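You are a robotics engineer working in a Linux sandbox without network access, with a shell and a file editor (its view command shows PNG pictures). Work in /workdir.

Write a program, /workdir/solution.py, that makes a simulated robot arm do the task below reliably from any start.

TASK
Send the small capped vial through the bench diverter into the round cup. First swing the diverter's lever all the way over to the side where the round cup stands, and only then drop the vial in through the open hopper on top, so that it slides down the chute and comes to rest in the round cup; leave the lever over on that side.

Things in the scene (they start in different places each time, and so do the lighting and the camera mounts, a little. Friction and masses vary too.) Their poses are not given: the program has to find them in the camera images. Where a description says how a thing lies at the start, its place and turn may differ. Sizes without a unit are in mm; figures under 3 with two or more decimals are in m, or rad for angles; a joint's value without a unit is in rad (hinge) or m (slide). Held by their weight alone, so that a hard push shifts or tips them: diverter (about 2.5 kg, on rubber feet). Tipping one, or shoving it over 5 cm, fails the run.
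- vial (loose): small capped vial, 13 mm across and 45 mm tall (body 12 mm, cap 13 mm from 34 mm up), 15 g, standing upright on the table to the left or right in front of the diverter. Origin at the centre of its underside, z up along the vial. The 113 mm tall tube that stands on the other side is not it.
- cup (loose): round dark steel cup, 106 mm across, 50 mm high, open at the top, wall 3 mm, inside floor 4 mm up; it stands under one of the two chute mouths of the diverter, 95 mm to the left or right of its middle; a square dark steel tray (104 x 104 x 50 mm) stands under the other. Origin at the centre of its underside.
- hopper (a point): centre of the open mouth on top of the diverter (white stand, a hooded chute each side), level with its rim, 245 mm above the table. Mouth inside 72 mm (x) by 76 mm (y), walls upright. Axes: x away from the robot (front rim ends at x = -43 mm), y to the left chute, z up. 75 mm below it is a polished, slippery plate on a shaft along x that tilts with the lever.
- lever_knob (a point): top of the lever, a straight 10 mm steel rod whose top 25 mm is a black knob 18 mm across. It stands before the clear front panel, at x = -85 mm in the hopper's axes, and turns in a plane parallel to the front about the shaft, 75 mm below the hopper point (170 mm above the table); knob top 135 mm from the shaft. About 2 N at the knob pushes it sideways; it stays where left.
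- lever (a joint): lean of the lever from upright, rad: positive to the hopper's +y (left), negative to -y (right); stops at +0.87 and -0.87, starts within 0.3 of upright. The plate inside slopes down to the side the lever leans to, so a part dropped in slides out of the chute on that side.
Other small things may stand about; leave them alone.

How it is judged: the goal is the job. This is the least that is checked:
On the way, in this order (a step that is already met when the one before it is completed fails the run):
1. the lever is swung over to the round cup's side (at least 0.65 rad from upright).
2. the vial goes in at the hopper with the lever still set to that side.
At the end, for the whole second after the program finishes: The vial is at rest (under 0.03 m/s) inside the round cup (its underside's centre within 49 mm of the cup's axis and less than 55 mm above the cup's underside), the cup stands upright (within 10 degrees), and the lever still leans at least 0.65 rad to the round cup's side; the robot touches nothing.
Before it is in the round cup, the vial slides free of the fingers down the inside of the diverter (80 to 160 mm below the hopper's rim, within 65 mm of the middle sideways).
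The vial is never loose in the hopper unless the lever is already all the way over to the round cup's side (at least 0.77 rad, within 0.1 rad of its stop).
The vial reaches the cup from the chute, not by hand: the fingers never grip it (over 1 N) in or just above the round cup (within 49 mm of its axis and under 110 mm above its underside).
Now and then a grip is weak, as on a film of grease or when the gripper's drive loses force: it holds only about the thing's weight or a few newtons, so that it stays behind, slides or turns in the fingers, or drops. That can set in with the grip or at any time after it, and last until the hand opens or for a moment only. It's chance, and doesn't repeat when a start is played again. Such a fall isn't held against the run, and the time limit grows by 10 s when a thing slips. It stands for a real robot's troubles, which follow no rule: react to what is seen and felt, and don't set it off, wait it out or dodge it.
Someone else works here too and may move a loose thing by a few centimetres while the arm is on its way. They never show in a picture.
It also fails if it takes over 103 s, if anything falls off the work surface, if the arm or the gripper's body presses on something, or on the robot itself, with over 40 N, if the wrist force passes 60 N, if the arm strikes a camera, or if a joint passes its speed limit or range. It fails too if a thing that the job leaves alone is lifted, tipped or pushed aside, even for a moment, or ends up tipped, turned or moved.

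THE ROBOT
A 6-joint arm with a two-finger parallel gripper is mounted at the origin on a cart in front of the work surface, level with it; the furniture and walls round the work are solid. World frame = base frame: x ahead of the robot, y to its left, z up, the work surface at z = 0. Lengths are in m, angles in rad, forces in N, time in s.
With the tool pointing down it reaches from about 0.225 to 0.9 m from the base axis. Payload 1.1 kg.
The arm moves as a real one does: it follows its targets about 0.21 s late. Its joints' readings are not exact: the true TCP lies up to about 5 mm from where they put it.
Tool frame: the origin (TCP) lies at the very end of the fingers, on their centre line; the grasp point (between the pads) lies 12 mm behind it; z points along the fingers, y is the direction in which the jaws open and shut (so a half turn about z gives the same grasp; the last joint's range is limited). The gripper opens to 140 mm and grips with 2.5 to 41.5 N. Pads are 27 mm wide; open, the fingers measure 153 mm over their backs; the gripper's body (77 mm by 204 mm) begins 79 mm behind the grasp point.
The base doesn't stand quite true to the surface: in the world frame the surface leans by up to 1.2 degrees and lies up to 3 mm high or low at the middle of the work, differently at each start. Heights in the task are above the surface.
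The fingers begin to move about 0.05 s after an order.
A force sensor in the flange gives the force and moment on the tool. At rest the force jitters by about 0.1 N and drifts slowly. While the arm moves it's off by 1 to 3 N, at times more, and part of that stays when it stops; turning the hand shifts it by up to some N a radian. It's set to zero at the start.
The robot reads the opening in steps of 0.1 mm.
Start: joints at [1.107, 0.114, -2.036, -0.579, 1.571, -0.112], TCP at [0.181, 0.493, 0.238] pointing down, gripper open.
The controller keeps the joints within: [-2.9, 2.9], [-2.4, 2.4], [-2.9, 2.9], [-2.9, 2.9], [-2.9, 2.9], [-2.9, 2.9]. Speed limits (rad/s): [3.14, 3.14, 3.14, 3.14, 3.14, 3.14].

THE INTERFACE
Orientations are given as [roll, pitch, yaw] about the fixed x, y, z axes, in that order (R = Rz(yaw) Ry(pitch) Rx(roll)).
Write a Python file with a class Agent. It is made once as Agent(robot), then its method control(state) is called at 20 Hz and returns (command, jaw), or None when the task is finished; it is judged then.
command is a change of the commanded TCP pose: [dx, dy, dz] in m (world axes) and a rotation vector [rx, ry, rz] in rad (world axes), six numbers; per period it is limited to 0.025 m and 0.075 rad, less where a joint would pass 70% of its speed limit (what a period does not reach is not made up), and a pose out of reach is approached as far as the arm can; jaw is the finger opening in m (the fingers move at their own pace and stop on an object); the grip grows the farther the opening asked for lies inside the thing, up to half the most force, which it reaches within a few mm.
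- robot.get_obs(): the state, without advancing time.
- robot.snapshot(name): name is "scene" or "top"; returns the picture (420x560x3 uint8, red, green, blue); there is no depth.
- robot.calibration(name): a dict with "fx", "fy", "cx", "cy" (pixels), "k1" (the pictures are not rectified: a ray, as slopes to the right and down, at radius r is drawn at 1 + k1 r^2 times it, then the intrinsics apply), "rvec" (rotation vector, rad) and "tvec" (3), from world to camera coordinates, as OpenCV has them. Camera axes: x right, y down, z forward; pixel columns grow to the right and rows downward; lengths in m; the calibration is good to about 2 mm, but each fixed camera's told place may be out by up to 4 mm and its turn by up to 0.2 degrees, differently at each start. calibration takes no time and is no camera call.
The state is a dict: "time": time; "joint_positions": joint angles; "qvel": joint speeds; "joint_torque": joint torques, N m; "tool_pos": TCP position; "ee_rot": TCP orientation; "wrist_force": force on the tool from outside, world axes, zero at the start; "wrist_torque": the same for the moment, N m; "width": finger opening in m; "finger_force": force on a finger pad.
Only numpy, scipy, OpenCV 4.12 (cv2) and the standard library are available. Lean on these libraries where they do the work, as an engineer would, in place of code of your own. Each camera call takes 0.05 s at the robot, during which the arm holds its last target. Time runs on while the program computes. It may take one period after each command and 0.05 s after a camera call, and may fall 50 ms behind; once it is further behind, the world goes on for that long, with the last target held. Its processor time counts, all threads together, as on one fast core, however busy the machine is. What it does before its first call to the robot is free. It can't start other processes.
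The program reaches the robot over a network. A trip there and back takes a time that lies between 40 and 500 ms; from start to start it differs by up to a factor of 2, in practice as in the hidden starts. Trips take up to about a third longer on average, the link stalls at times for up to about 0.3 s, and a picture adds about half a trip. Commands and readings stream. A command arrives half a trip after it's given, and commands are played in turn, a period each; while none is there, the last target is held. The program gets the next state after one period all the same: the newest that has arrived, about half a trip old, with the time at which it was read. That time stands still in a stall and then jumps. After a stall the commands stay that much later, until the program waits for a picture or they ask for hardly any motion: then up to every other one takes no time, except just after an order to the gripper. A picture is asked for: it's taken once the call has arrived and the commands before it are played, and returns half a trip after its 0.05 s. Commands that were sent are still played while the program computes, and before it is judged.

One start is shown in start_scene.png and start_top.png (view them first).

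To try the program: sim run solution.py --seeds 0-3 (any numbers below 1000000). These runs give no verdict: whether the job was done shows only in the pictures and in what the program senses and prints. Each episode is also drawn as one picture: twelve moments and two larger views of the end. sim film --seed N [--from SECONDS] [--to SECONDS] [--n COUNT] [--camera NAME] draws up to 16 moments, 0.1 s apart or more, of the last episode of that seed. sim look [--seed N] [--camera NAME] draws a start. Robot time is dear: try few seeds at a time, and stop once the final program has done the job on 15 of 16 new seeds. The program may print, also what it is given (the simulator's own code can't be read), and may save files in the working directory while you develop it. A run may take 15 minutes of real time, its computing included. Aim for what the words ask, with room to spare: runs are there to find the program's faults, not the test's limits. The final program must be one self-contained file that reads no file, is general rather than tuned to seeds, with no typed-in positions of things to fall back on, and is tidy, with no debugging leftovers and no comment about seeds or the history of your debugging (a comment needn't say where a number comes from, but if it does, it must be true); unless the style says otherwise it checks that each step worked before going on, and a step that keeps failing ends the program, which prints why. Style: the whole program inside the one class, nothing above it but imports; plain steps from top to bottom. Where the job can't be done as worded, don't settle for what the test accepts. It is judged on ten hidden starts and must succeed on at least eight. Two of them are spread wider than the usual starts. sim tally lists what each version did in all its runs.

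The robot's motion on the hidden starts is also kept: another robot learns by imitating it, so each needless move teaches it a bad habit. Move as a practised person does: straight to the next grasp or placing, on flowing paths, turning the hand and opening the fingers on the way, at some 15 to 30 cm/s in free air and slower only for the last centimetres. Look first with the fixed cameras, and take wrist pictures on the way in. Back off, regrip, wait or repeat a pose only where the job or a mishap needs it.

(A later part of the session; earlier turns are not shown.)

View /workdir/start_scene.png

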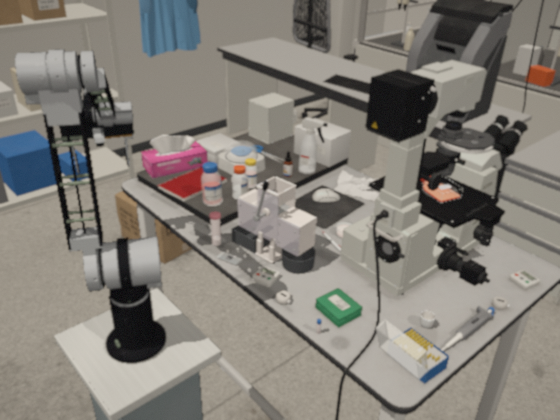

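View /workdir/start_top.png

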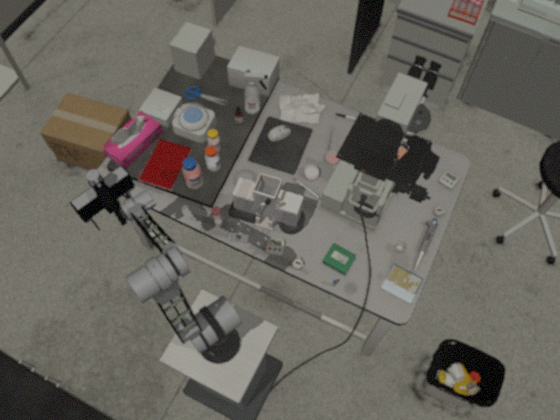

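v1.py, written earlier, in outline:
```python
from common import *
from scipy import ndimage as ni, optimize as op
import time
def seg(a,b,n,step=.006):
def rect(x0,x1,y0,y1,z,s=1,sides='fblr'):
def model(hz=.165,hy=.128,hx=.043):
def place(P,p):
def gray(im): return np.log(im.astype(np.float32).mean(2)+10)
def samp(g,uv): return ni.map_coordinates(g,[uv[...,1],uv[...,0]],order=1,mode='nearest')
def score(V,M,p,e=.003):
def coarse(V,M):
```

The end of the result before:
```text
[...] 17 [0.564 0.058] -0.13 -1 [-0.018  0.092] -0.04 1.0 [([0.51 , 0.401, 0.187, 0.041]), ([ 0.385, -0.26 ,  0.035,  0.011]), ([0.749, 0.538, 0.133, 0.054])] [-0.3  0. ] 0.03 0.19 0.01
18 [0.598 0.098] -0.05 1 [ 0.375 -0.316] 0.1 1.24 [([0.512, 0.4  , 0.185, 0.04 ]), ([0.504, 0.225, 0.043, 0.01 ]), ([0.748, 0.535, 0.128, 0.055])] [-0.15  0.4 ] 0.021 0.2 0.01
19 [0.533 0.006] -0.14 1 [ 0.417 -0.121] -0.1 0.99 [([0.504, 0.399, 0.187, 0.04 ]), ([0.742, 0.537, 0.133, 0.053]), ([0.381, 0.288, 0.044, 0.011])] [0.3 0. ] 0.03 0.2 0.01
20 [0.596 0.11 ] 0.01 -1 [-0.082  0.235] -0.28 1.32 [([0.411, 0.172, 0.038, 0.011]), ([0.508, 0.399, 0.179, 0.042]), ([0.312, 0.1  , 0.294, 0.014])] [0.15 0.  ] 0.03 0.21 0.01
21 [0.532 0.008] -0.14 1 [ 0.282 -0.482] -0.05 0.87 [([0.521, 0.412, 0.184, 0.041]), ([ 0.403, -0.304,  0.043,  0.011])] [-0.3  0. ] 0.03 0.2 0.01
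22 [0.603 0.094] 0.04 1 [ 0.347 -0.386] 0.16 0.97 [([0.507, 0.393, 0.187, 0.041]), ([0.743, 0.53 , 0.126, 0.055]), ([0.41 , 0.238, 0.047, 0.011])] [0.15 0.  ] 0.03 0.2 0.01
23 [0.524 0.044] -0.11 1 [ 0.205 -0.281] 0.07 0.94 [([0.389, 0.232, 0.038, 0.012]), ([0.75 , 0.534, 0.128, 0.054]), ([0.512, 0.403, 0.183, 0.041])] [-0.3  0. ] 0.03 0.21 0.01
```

```bash
cd /workdir; mkdir -p logs; cat > tail.py <<'E'


import pickle, time
Base = Agent
np.set_printoptions(precision=3, suppress=True, linewidth=200)
class Agent(Base):
    def __init__(s, robot):
        s.L=[];s.P=[];s.name='logs/r_%d.pkl'%int(time.time()*1000);s.n=0
        super().__init__(robot);s.cal={n:robot.calibration(n) for n in s.CAMERAS};print(s.name)
    def note(s,*a): print('%.2f'%s.state['time'],*a)
    def dump(s):
        pickle.dump(dict(L=s.L,P=s.P,cal=s.cal,**{k:getattr(s,k,None) for k in('origin','heading','side','cameras','lever')}),open(s.name,'wb'))
    def look(s,*names):
        r={}
        for n in names:
            r.update(super().look(n));s.P.append((n,r[n].astype(np.uint8),s.robot.get_obs(),s.pose.copy()))
        return r
    def control(s,st):
        s.L.append((st,s.pose.copy(),s.jaw))
        try: c=super().control(st)
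        except Exception: s.dump();raise
        if c is None or len(s.L)%40==0: s.dump()
        return c
    def survey(s):
        v=super().survey();s.note('div',s.origin,round(s.heading,2),'side',s.side,np.array(list(s.roundness.values())),'lever',round(s.lever,2),'vial',v,s.to_local(v));return v
    def plan_grasp(s,*a):
        g=super().plan_grasp(*a);s.note('grasp',a,g,round(s.room,3));return g
    def find_lever(s,p):
        a=super().find_lever(p);s.note('lever',round(a,2),round(s.darkness,2));return a
E
cat > t1.py <<'E'
    def find_cap_near(s,p,c):
        s.find_lever(p);s.find_lever(s.look('top'));return super().find_cap_near(p,c)
    def swing_lever(s):
        yield from super().swing_lever()
        s.look('scene','top')
    def drop(s):
        s.look('scene')
        yield from super().drop()
        yield from s.hold(.5)
        s.look('scene','top')
E
cat solution.py tail.py t1.py > dev.py; sim run dev.py --seeds 0-3
```

```text
seed 0: ran (21.11 s, 0.22 s of it while the program computed)
  peaks (forces smoothed over 0.04 s; joint_speed as a share of its limit): {'wrist_N': 9.92, 'joint_speed': 0.33}
  printed:
    logs/r_1799219646344.pkl
    0.00 lever -0.08 1.05
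    0.00 div [0.538 0.067 0.   ] -0.17 side -1 [-0.393  0.358] lever -0.08 vial [0.432 0.247 0.04 ] [-0.135  0.159  0.04 ]
    7.26 grasp (array([0.432, 0.247, 0.04 ]),) [0.434 0.247 0.022 0.15  0.2  ] 0.03
    10.47 lever 0.89 0.72
    10.47 lever 0.89 1.21
    10.47 grasp (array([0.437, 0.256, 0.04 ]),) [0.441 0.256 0.023 0.15  0.3  ] 0.03
    Done
seed 1: ran (20.69 s, 0.21 s of it while the program computed)
  peaks (forces smoothed over 0.04 s; joint_speed as a share of its limit): {'wrist_N': 5.48, 'joint_speed': 0.23}
  printed:
    logs/r_1799219646354.pkl
    0.00 lever 0.23 1.3
    0.00 div [0.569 0.09  0.   ] 0.11 side -1 [-0.461  0.341] lever 0.23 vial [0.377 0.335 0.04 ] [-0.163  0.266  0.04 ]
    6.70 grasp (array([0.377, 0.335, 0.04 ]),) [0.377 0.335 0.022 0.3   0.   ] 0.03
    10.12 lever 0.87 1.13
    10.12 lever 0.88 1.36
    10.12 grasp (array([0.38, 0.34, 0.04]),) [0.38  0.34  0.022 0.3   0.   ] 0.03
    Done
seed 2: ran (20.46 s, 0.21 s of it while the program computed)
  peaks (forces smoothed over 0.04 s; joint_speed as a share of its limit): {'wrist_N': 5.74, 'joint_speed': 0.43}; upsets: ['vial was moved 19 mm at 9.9 s']
  printed:
    logs/r_1799219646319.pkl
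    0.00 lever 0.27 1.3
    0.00 div [0.53  0.057 0.   ] -0.14 side -1 [-0.205  0.227] lever 0.27 vial [ 0.416 -0.144  0.04 ] [-0.085 -0.214  0.04 ]
    6.79 grasp (array([ 0.416, -0.144,  0.04 ]),) [ 0.416 -0.144  0.022  0.75   0.   ] 0.03
    9.95 lever 0.84 0.31
    9.95 lever 0.88 1.34
    9.95 grasp (array([ 0.434, -0.154,  0.04 ]),) [ 0.434 -0.154  0.022  0.75   0.   ] 0.03
    Done
seed 3: ran (21.37 s, 0.19 s of it while the program computed)
  peaks (forces smoothed over 0.04 s; joint_speed as a share of its limit): {'wrist_N': 10.18, 'joint_speed': 0.36}; upsets: ['vial was moved 25 mm at 3.1 s']
  printed:
    logs/r_1799219646331.pkl
    0.00 lever -0.31 1.18
    0.00 div [0.594 0.097 0.   ] 0.02 side 1 [ 0.253 -0.042] lever -0.31 vial [0.469 0.192 0.04 ] [-0.124  0.097  0.04 ]
    7.85 grasp (array([0.469, 0.192, 0.04 ]),) [ 0.471  0.191  0.022 -0.15   0.2  ] 0.03
    10.73 lever 0.88 1.16
    10.73 lever 0.88 1.45
    10.73 grasp (array([0.456, 0.212, 0.04 ]),) [ 0.458  0.212  0.022 -0.     0.2  ] 0.03
    Done
seed 0 drawn, picture: /workdir/pics/film_32_0.png
seed 1 drawn, picture: /workdir/pics/film_32_1.png
seed 2 drawn, picture: /workdir/pics/film_32_2.png
seed 3 drawn, picture: /workdir/pics/film_32_3.png
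4 run
```

```bash
cd /workdir; cat > show.py <<'E'
from v1 import *
import sys,matplotlib
E
cat > show.py <<'E'
from v1 import *
import sys
np.set_printoptions(precision=3,suppress=True,linewidth=200)
fs=sorted(glob.glob('logs/*'))[-int(sys.argv[1]):];rows=[]
for f in fs:
  d=pickle.load(open(f,'rb'));print(f,d['side']);last=0
  for s,p,j in d['L']:
    q=place(s['tool_pos']-d['origin'],np.r_[0,0,0,-d['heading']]);y=d['side']*q[1]+.0065;z=q[2]-.17;a=np.arctan2(y,z)+np.arcsin(min(1,.009/np.hypot(y,z)))
    if abs(q[0]+.085)<.004 and abs(np.hypot(y,z)-.118)<.008 and s['time']<9 and s['time']>last+.08:
        last=s['time'];print('%.2f:%.2f'%(a,s['finger_force']),end=' ')
        if a>.7:print(s['wrist_force'].round(0),end=' ')
  print('\n',[(round(s['time'],1),round(s['width']*1000,1),round(s['finger_force'],1)) for s,p,j in d['L'][::6] if s['time']>11])
  t=[]
  for n,im,o,p in d['P'][2:]:
    uv=proj(d['cal'][n],o['tool_pos']);h=50 if n=='scene' else 45
    t.append(cv2.resize(cv2.getRectSubPix(im,(2*h,2*h),(uv[0],uv[1]+(25 if len(t)>4 else 0))),(280,280),interpolation=cv2.INTER_CUBIC))
  rows.append(cv2.hconcat(t))
cv2.imwrite('z.png',cv2.vconcat(rows)[...,::-1])
E
python3 show.py 4
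```

View /workdir/z.png

View /workdir/pics/film_32_3.png

```text
logs/r_1799219646319.pkl -1
-0.07:0.00 0.04:0.00 0.14:0.00 0.22:0.00 0.30:0.00 0.41:0.88 0.57:0.89 0.65:0.88 0.71:0.84 [-2. -1.  2.] 0.73:0.81 [-2. -1.  2.] 0.75:0.80 [-2. -1.  3.] 0.76:0.79 [-2. -1.  3.] 0.77:0.80 [-2. -1.  3.] 0.79:0.79 [-3. -1.  2.] 0.80:0.79 [-2. -1.  3.] 0.81:0.80 [-2. -1.  3.] 0.82:0.79 [-2. -1.  3.] 0.83:0.79 [-2. -1.  3.] 0.84:0.79 [-2. -1.  2.] 0.85:0.79 [-2. -1.  2.] 0.86:0.79 [-2. -2.  2.] 0.87:0.77 [-2. -1.  2.] 0.88:0.78 [-2. -1.  2.] 0.90:0.78 [-2. -1.  2.] 0.91:0.78 [-2. -1.  2.] 0.92:0.77 [-2. -1.  2.] 0.92:0.77 [-2. -1.  3.] 0.92:0.77 [-2. -1.  2.] 0.92:0.77 [-2. -1.  2.] 0.92:0.71 [-2. -1.  2.] 0.91:0.00 [-1. -2. -0.] 
 [(11.4, 40.0, 0.0), (11.7, 40.0, 0.0), (12.0, 40.0, 0.0), (12.3, 40.0, 0.0), (12.6, 12.4, 21.0), (13.4, 12.4, 20.8), (13.7, 12.4, 20.8), (14.0, 12.4, 20.8), (14.2, 12.4, 20.8), (14.6, 12.4, 20.8), (14.9, 12.4, 20.8), (15.2, 12.4, 20.8), (15.4, 12.4, 20.8), (15.8, 12.4, 20.8), (16.1, 12.4, 20.8), (16.4, 12.4, 20.8), (16.7, 19.7, 0.0), (17.0, 27.9, 0.0), (17.3, 27.9, 0.0), (17.6, 27.9, 0.0), (17.9, 27.9, 0.0)]
logs/r_1799219646331.pkl 1
-0.41:0.00 -0.31:1.16 -0.23:1.09 -0.16:1.02 -0.09:0.93 -0.00:0.85 0.07:0.86 0.14:0.86 0.24:0.85 0.31:0.85 0.39:0.84 0.48:0.80 0.57:0.83 0.65:0.81 0.70:0.78 [ 1. -3.  2.] 0.74:0.74 [ 1. -3.  2.] 0.76:0.72 [ 1. -2.  1.] 0.78:0.71 [ 1. -3.  1.] 0.79:0.72 [ 1. -2.  2.] 0.80:0.72 [ 1. -2.  2.] 0.81:0.72 [ 1. -3.  1.] 0.82:0.72 [ 1. -2.  1.] 0.83:0.72 [ 1. -3.  1.] 0.84:0.72 [ 1. -3.  1.] 0.85:0.72 [ 2. -3.  1.] 0.87:0.72 [ 1. -3.  1.] 0.88:0.86 [ 1. -3.  1.] 0.89:2.48 [-1. -4.  5.] 0.90:3.16 [-2. -4.  7.] 
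 [(12.1, 40.0, 0.0), (12.4, 40.0, 0.0), (12.7, 40.0, 0.0), (12.9, 40.0, 0.0), (13.2, 40.0, 0.0), (13.6, 12.4, 20.7), (14.5, 12.4, 20.7), (14.8, 12.4, 20.7), (14.9, 12.4, 20.7), (15.4, 12.4, 20.7), (15.6, 12.4, 20.7), (15.9, 12.4, 20.7), (16.2, 12.4, 20.7), (16.5, 12.4, 20.7), (16.9, 12.4, 20.7), (17.1, 12.4, 20.7), (17.4, 12.4, 20.7), (17.8, 25.9, 0.0), (18.1, 27.9, 0.0), (18.4, 27.9, 0.0), (18.6, 27.9, 0.0)]
logs/r_1799219646344.pkl -1
-0.28:0.00 -0.19:0.00 -0.10:0.00 -0.03:0.86 0.04:0.87 0.14:0.92 0.22:0.93 0.30:0.94 0.36:0.94 0.44:0.94 0.53:0.94 0.60:0.92 0.70:0.88 0.74:0.84 [ 8. -8.  3.] 0.77:0.83 [ 8. -8.  2.] 0.78:0.82 [ 8. -9.  3.] 0.79:0.82 [ 7. -8.  2.] 0.81:0.82 [ 7. -9.  2.] 0.82:0.82 [ 7. -8.  2.] 0.83:0.82 [ 7. -8.  2.] 0.84:0.82 [ 7. -8.  2.] 0.86:0.80 [ 8. -8.  2.] 0.87:0.80 [ 7. -8.  2.] 0.88:0.80 [ 7. -8.  2.] 0.89:0.81 [ 7. -9.  2.] 0.90:0.80 [ 7. -8.  2.] 0.91:0.80 [ 7. -8.  2.] 0.92:1.31 [ 7. -8.  3.] 0.92:1.33 [ 8. -8.  3.] 0.92:1.34 [ 8. -8.  3.] 0.92:1.35 [ 8. -8.  3.] 0.92:1.35 [ 8. -8.  3.] 
 [(11.8, 40.0, 0.0), (12.1, 40.0, 0.0), (12.4, 40.0, 0.0), (12.7, 40.0, 0.0), (13.0, 28.1, 0.1), (13.3, 12.0, 20.4), (14.1, 11.8, 20.4), (14.4, 11.8, 20.5), (14.7, 11.8, 20.5), (15.0, 11.8, 20.5), (15.3, 11.8, 20.5), (15.5, 11.8, 20.5), (15.9, 11.8, 20.5), (16.2, 11.8, 20.5), (16.5, 11.8, 20.5), (16.8, 11.8, 20.5), (17.1, 11.8, 20.5), (17.4, 24.9, 0.0), (17.7, 27.9, 0.0), (18.0, 27.9, 0.0), (18.3, 27.9, 0.0)]
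logs/r_1799219646354.pkl -1
-0.13:0.00 -0.04:0.00 0.05:0.00 0.13:0.00 0.24:0.00 0.31:0.88 0.40:0.89 0.50:0.88 0.59:0.89 0.66:0.87 0.71:0.82 [-5. -1.  2.] 0.74:0.80 [-6.  0.  2.] 0.76:0.79 [-5.  0.  3.] 0.77:0.79 [-5.  1.  2.] 0.78:0.79 [-6.  0.  3.] 0.79:0.79 [-6. -0.  3.] 0.80:0.78 [-6.  0.  3.] 0.81:0.78 [-6.  0.  3.] 0.82:0.78 [-6.  0.  3.] 0.83:0.78 [-6. -0.  3.] 0.84:0.78 [-7.  0.  3.] 0.85:0.78 [-6. -0.  3.] 0.86:0.76 [-6.  1.  2.] 0.87:0.78 [-7.  0.  2.] 0.88:0.78 [-7.  0.  2.] 0.89:0.78 [-6. -0.  2.] 0.91:0.78 [-6.  0.  2.] 0.91:0.77 [-6. -0.  3.] 0.92:0.76 [-6.  0.  2.] 0.92:0.76 [-6. -0.  2.] 0.92:0.76 [-6. -0.  2.] 0.92:0.76 [-6. -0.  3.] 0.92:0.40 [-5.  0.  1.] 0.91:0.00 [-6.  0. -0.] 
 [(11.5, 40.0, 0.0), (11.8, 40.0, 0.0), (12.1, 40.0, 0.0), (12.4, 40.0, 0.0), (12.7, 12.4, 20.7), (13.5, 12.4, 20.7), (13.8, 12.4, 20.7), (14.1, 12.4, 20.7), (14.4, 12.4, 20.7), (14.6, 12.4, 20.7), (15.0, 12.4, 20.7), (15.3, 12.4, 20.7), (15.6, 12.4, 20.7), (15.9, 12.4, 20.7), (16.2, 12.4, 20.7), (16.5, 12.4, 20.7), (16.8, 12.4, 20.7), (17.1, 27.4, 0.0), (17.4, 27.9, 0.0), (17.7, 27.9, 0.0), (18.0, 27.9, 0.0)]
```

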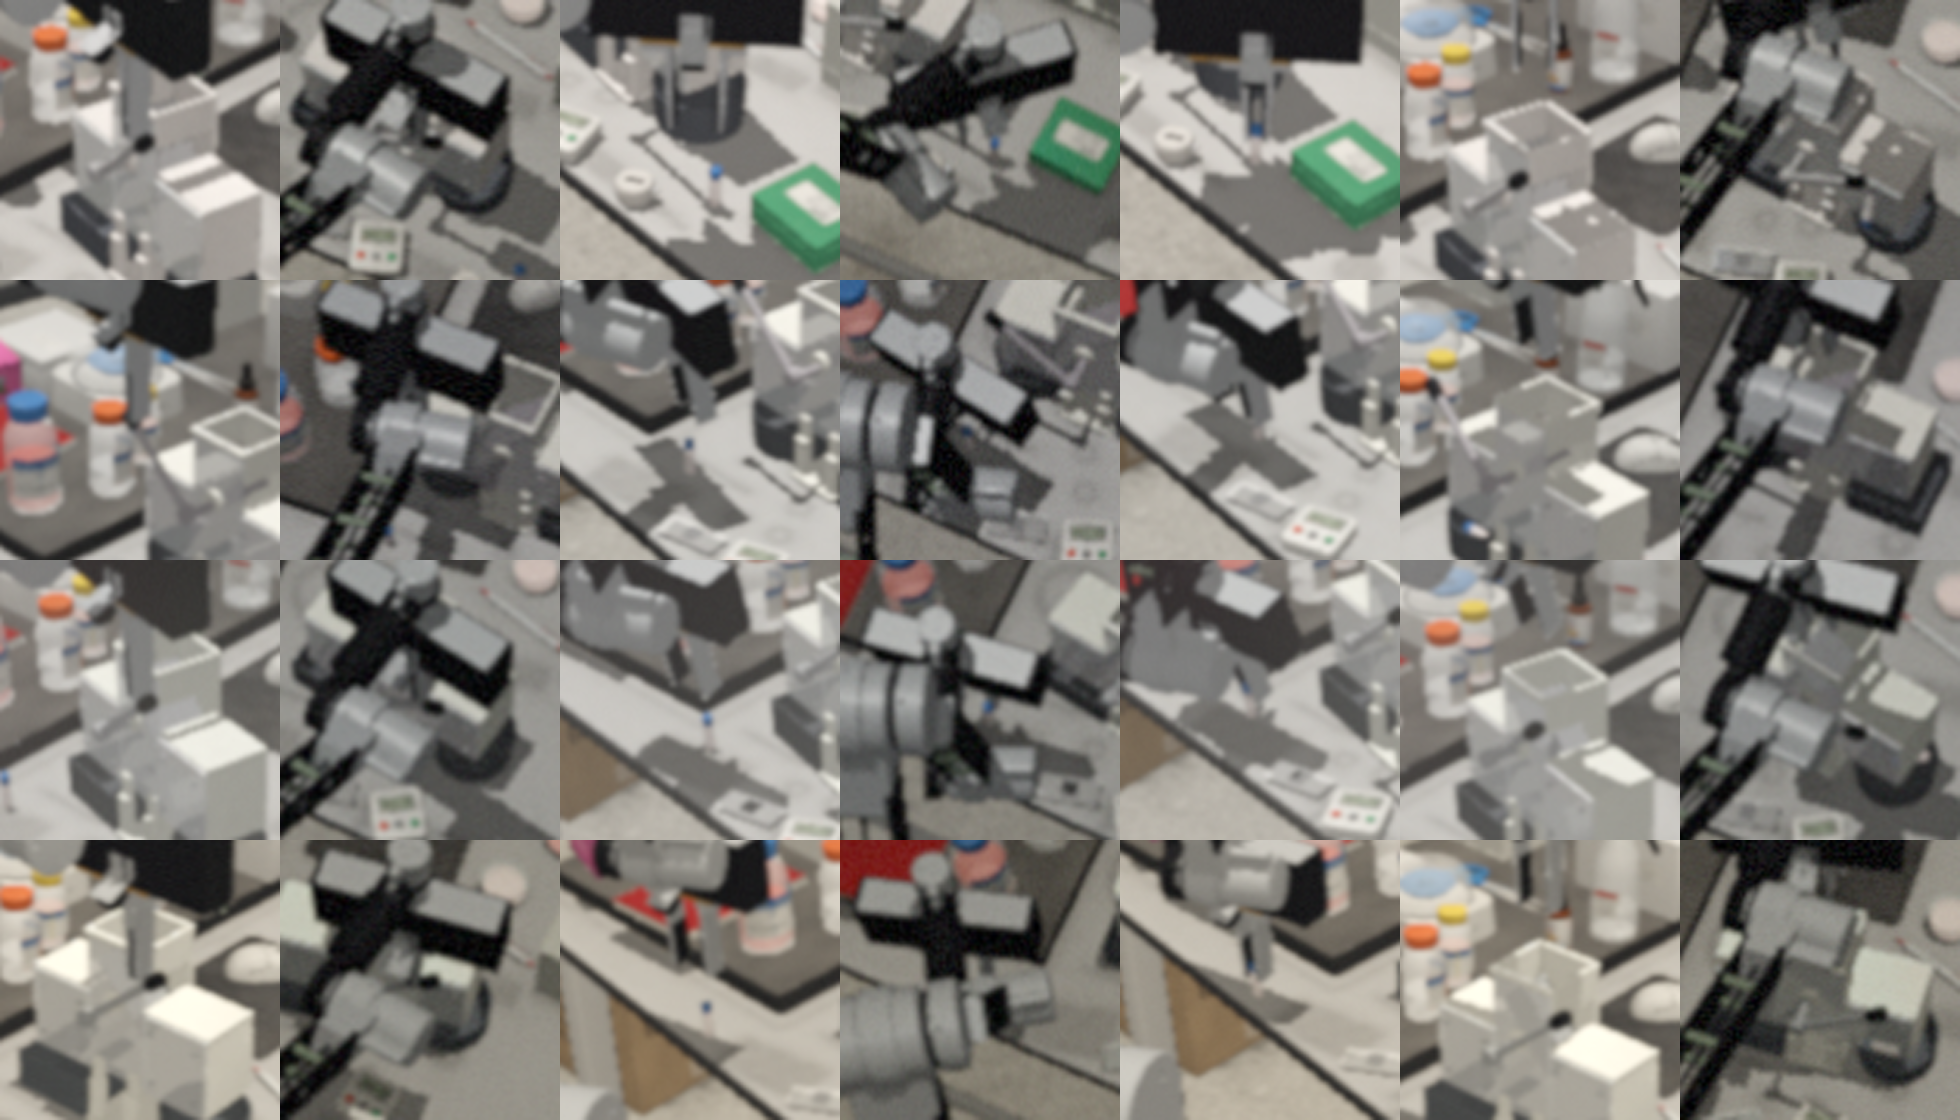

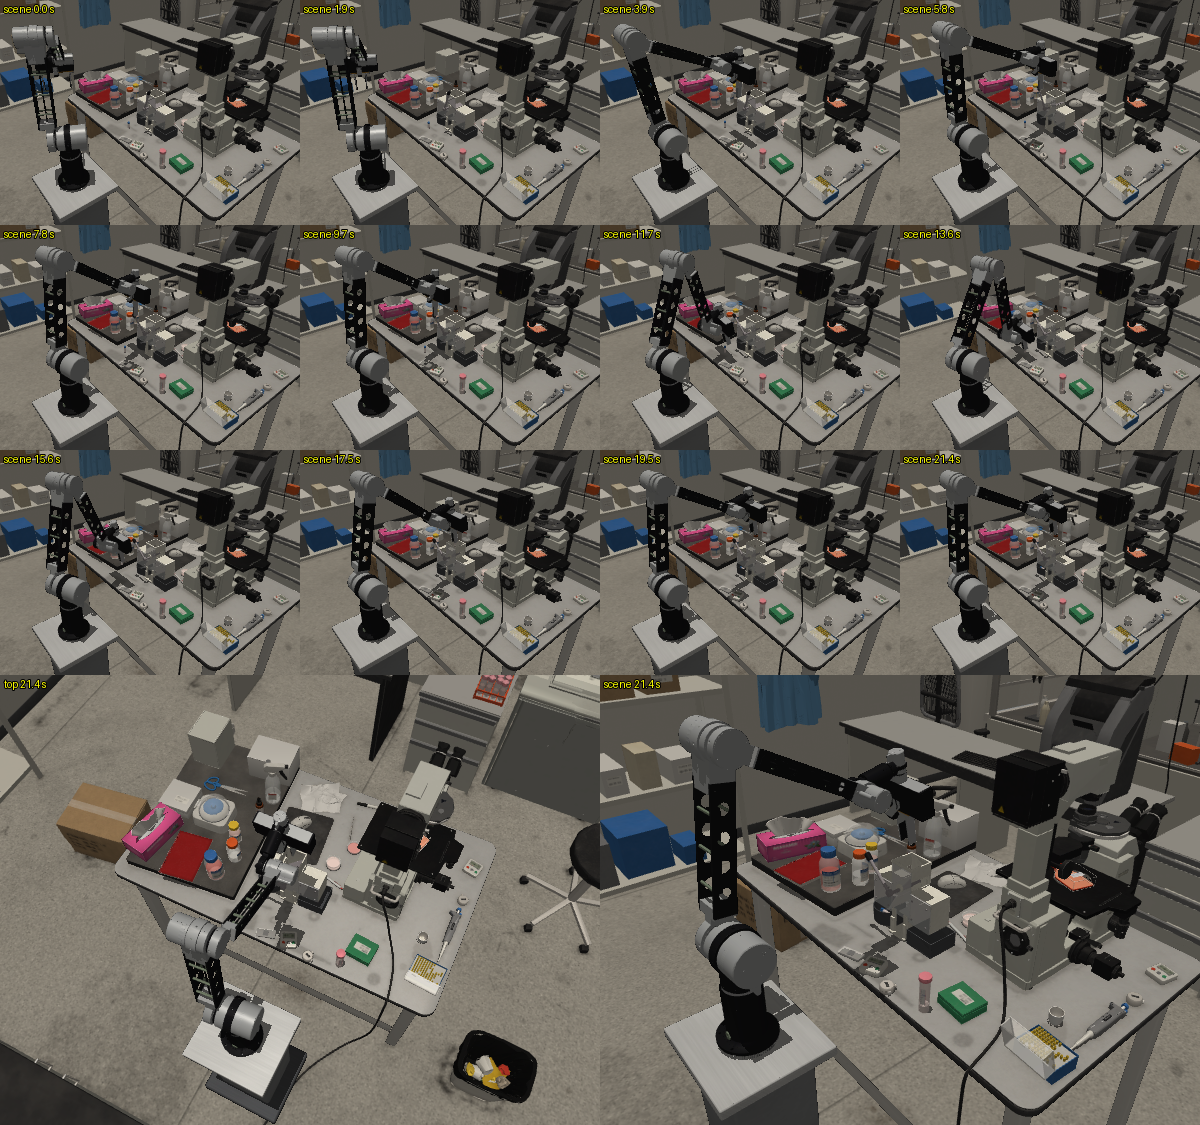

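```bash
cd /workdir; python3 - <<'E'
from v1 import *
np.set_printoptions(precision=3,suppress=True,linewidth=200)
fs=sorted(glob.glob('logs/*'))[-4:];D=[pickle.load(open(f,'rb')) for f in fs]
for s,p,j in D[1]['L']:
    if 6.8<s['time']<9.8: print(round(s['time'],2),((p[:3]-s['tool_pos'])*1000).round(1),s['tool_pos'],s['wrist_force'].round(1),round(s['finger_force'],2))
print([(round(s['time'],2),s['tool_pos']) for s,p,j in D[0]['L'] if 9.6<s['time']<11],[(o['time'],o['tool_pos']) for n,im,o,p in D[0]['P']])
print([s['tool_pos'] for s,p,j in D[1]['L'] if 3.05<s['time']<3.15])
t=[]
for d in D:
  r=[]
  for n,im,o,p in d['P'][-2:]:
    uv=proj(d['cal'][n],place(np.array([0,d['side']*.095,.04]),np.r_[d['origin'],d['heading']]))
    r.append(cv2.resize(cv2.getRectSubPix(im,(50,50),tuple(uv)),(400,400),interpolation=cv2.INTER_CUBIC))
  t.append(cv2.vconcat(r))
cv2.imwrite('z.png',cv2.convertScaleAbs(cv2.hconcat(t)[...,::-1],alpha=1.5))
E
sim film --seed 3 --from 17.6 --to 18.8 --n 12 --camera scene
```

View /workdir/z.png

```text
6.83 [-0.6  4.8 -6.2] [0.509 0.169 0.259] [ 0.8 -2.7  1.3] 0.72
6.88 [-0.6  4.7 -6.2] [0.509 0.169 0.258] [ 0.8 -2.5  1.5] 0.72
6.92 [-0.6  4.7 -6.2] [0.509 0.17  0.258] [ 1.  -2.4  1.5] 0.72
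6.97 [-0.5  4.7 -6.2] [0.509 0.17  0.257] [ 1.  -2.4  1.5] 0.72
7.03 [-0.4  4.7 -6. ] [0.508 0.17  0.257] [ 0.8 -3.1  1.3] 0.72
7.08 [-0.4  4.6 -6. ] [0.508 0.171 0.256] [ 1.1 -3.   1.7] 0.72
7.13 [-0.4  4.6 -6. ] [0.508 0.171 0.256] [ 1.2 -3.1  0.9] 0.72
7.18 [-0.4  4.6 -6. ] [0.508 0.172 0.255] [ 1.1 -2.7  1.4] 0.72
7.24 [-0.4  4.5 -5.9] [0.508 0.172 0.255] [ 1.7 -2.8  1.2] 0.72
7.29 [-0.4  4.5 -6. ] [0.508 0.173 0.255] [ 0.9 -3.1  1.2] 0.72
7.32 [-0.4  4.7 -6.2] [0.508 0.173 0.254] [ 0.8 -2.7  1.1] 0.72
7.32 [-0.4  5.  -6.5] [0.508 0.173 0.254] [ 0.8 -2.7  1.1] 0.72
7.44 [-0.4  3.9 -5.5] [0.508 0.174 0.253] [ 0.7 -2.7  1.1] 0.72
7.47 [-0.4  3.7 -5.2] [0.508 0.174 0.253] [ 1.1 -2.7  1.1] 0.72
7.51 [-0.4  3.4 -4.9] [0.508 0.175 0.253] [ 1.2 -2.8  0.8] 0.72
7.56 [-0.4  3.  -4.5] [0.508 0.175 0.252] [ 1.3 -2.8  1.2] 0.86
7.61 [-0.5  2.6 -4.3] [0.509 0.175 0.252] [ 0.6 -3.6  3. ] 1.57
7.68 [-0.7  2.1 -4. ] [0.509 0.176 0.252] [-0.7 -4.1  5. ] 2.48
7.73 [-0.8  1.7 -3.8] [0.509 0.176 0.252] [-1.  -4.4  5.9] 2.84
7.76 [-0.9  1.5 -3.7] [0.509 0.177 0.251] [-1.6 -4.   6.1] 2.94
7.8 [-0.9  1.  -3.6] [0.509 0.177 0.251] [-2.  -4.2  6.6] 3.16
7.85 [-1.   0.5 -3.4] [0.509 0.177 0.251] [-2.5 -3.9  7.5] 3.41
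9.04 [-1.5 -1.7 -2.2] [0.509 0.179 0.251] [-3.6 -3.3  9. ] 3.86
9.12 [-2.6 -2.9 -0.2] [0.509 0.179 0.251] [-3.5 -3.4  8.8] 3.86
9.18 [-4.8 -4.7  2.9] [0.509 0.179 0.251] [-3.6 -3.3  8.8] 3.86
9.24 [-8.7 -6.8  6.8] [0.509 0.179 0.251] [-3.6 -3.4  8.8] 3.86
9.29 [-14.4  -8.5  10.7] [0.509 0.179 0.251] [-3.6 -3.4  8.8] 3.86
9.34 [-21.5  -9.5  13.8] [0.509 0.179 0.251] [-3.6 -3.4  8.7] 3.86
9.38 [-30.4  -9.6  15.9] [0.509 0.179 0.251] [-3.4 -3.4  8.8] 3.86
9.43 [-41.   -8.7  17. ] [0.509 0.179 0.251] [-3.6 -3.2  8.9] 3.86
9.48 [-51.2  -7.2  17. ] [0.509 0.179 0.251] [-3.7 -3.3  9. ] 3.86
9.48 [-59.4  -5.5  16. ] [0.509 0.179 0.251] [-3.7 -3.3  9. ] 3.86
9.49 [-66.   -3.7  14.1] [0.509 0.179 0.251] [-3.6 -3.4  8.7] 3.86
9.54 [-71.1  -1.8  11.5] [0.509 0.179 0.251] [-3.6 -3.3  8.7] 3.86
9.59 [-74.9   0.3   8. ] [0.509 0.179 0.251] [-3.1 -3.5  8.1] 3.56
9.74 [-73.5   5.6   1.7] [0.505 0.176 0.253] [ 3.4 -4.7  0.6] 1.14
9.78 [-72.4   8.9  -5. ] [0.502 0.176 0.254] [ 1.  -1.7 -0.6] 0.03
[(9.62, array([ 0.392, -0.085,  0.237])), (9.62, array([ 0.392, -0.085,  0.237])), (9.71, array([ 0.397, -0.097,  0.229])), (9.76, array([ 0.401, -0.104,  0.223])), (9.81, array([ 0.404, -0.11 ,  0.216])), (9.87, array([ 0.407, -0.117,  0.205])), (9.92, array([ 0.409, -0.122,  0.195])), (9.95, array([ 0.41 , -0.125,  0.188]))] [(0.35, array([0.181, 0.492, 0.238])), (0.875, array([0.181, 0.492, 0.238])), (7.3333, array([ 0.435, -0.013,  0.249])), (7.875, array([ 0.435, -0.013,  0.248])), (10.5833, array([ 0.417, -0.142,  0.081])), (11.0833, array([ 0.417, -0.143,  0.078])), (13.375, array([ 0.435, -0.154,  0.023])), (18.475, array([0.53 , 0.057, 0.31 ])), (18.9667, array([0.53 , 0.057, 0.311]))]
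[array([0.337, 0.233, 0.267]), array([0.343, 0.222, 0.268])]
picture: /workdir/pics/part_1_3.png
```

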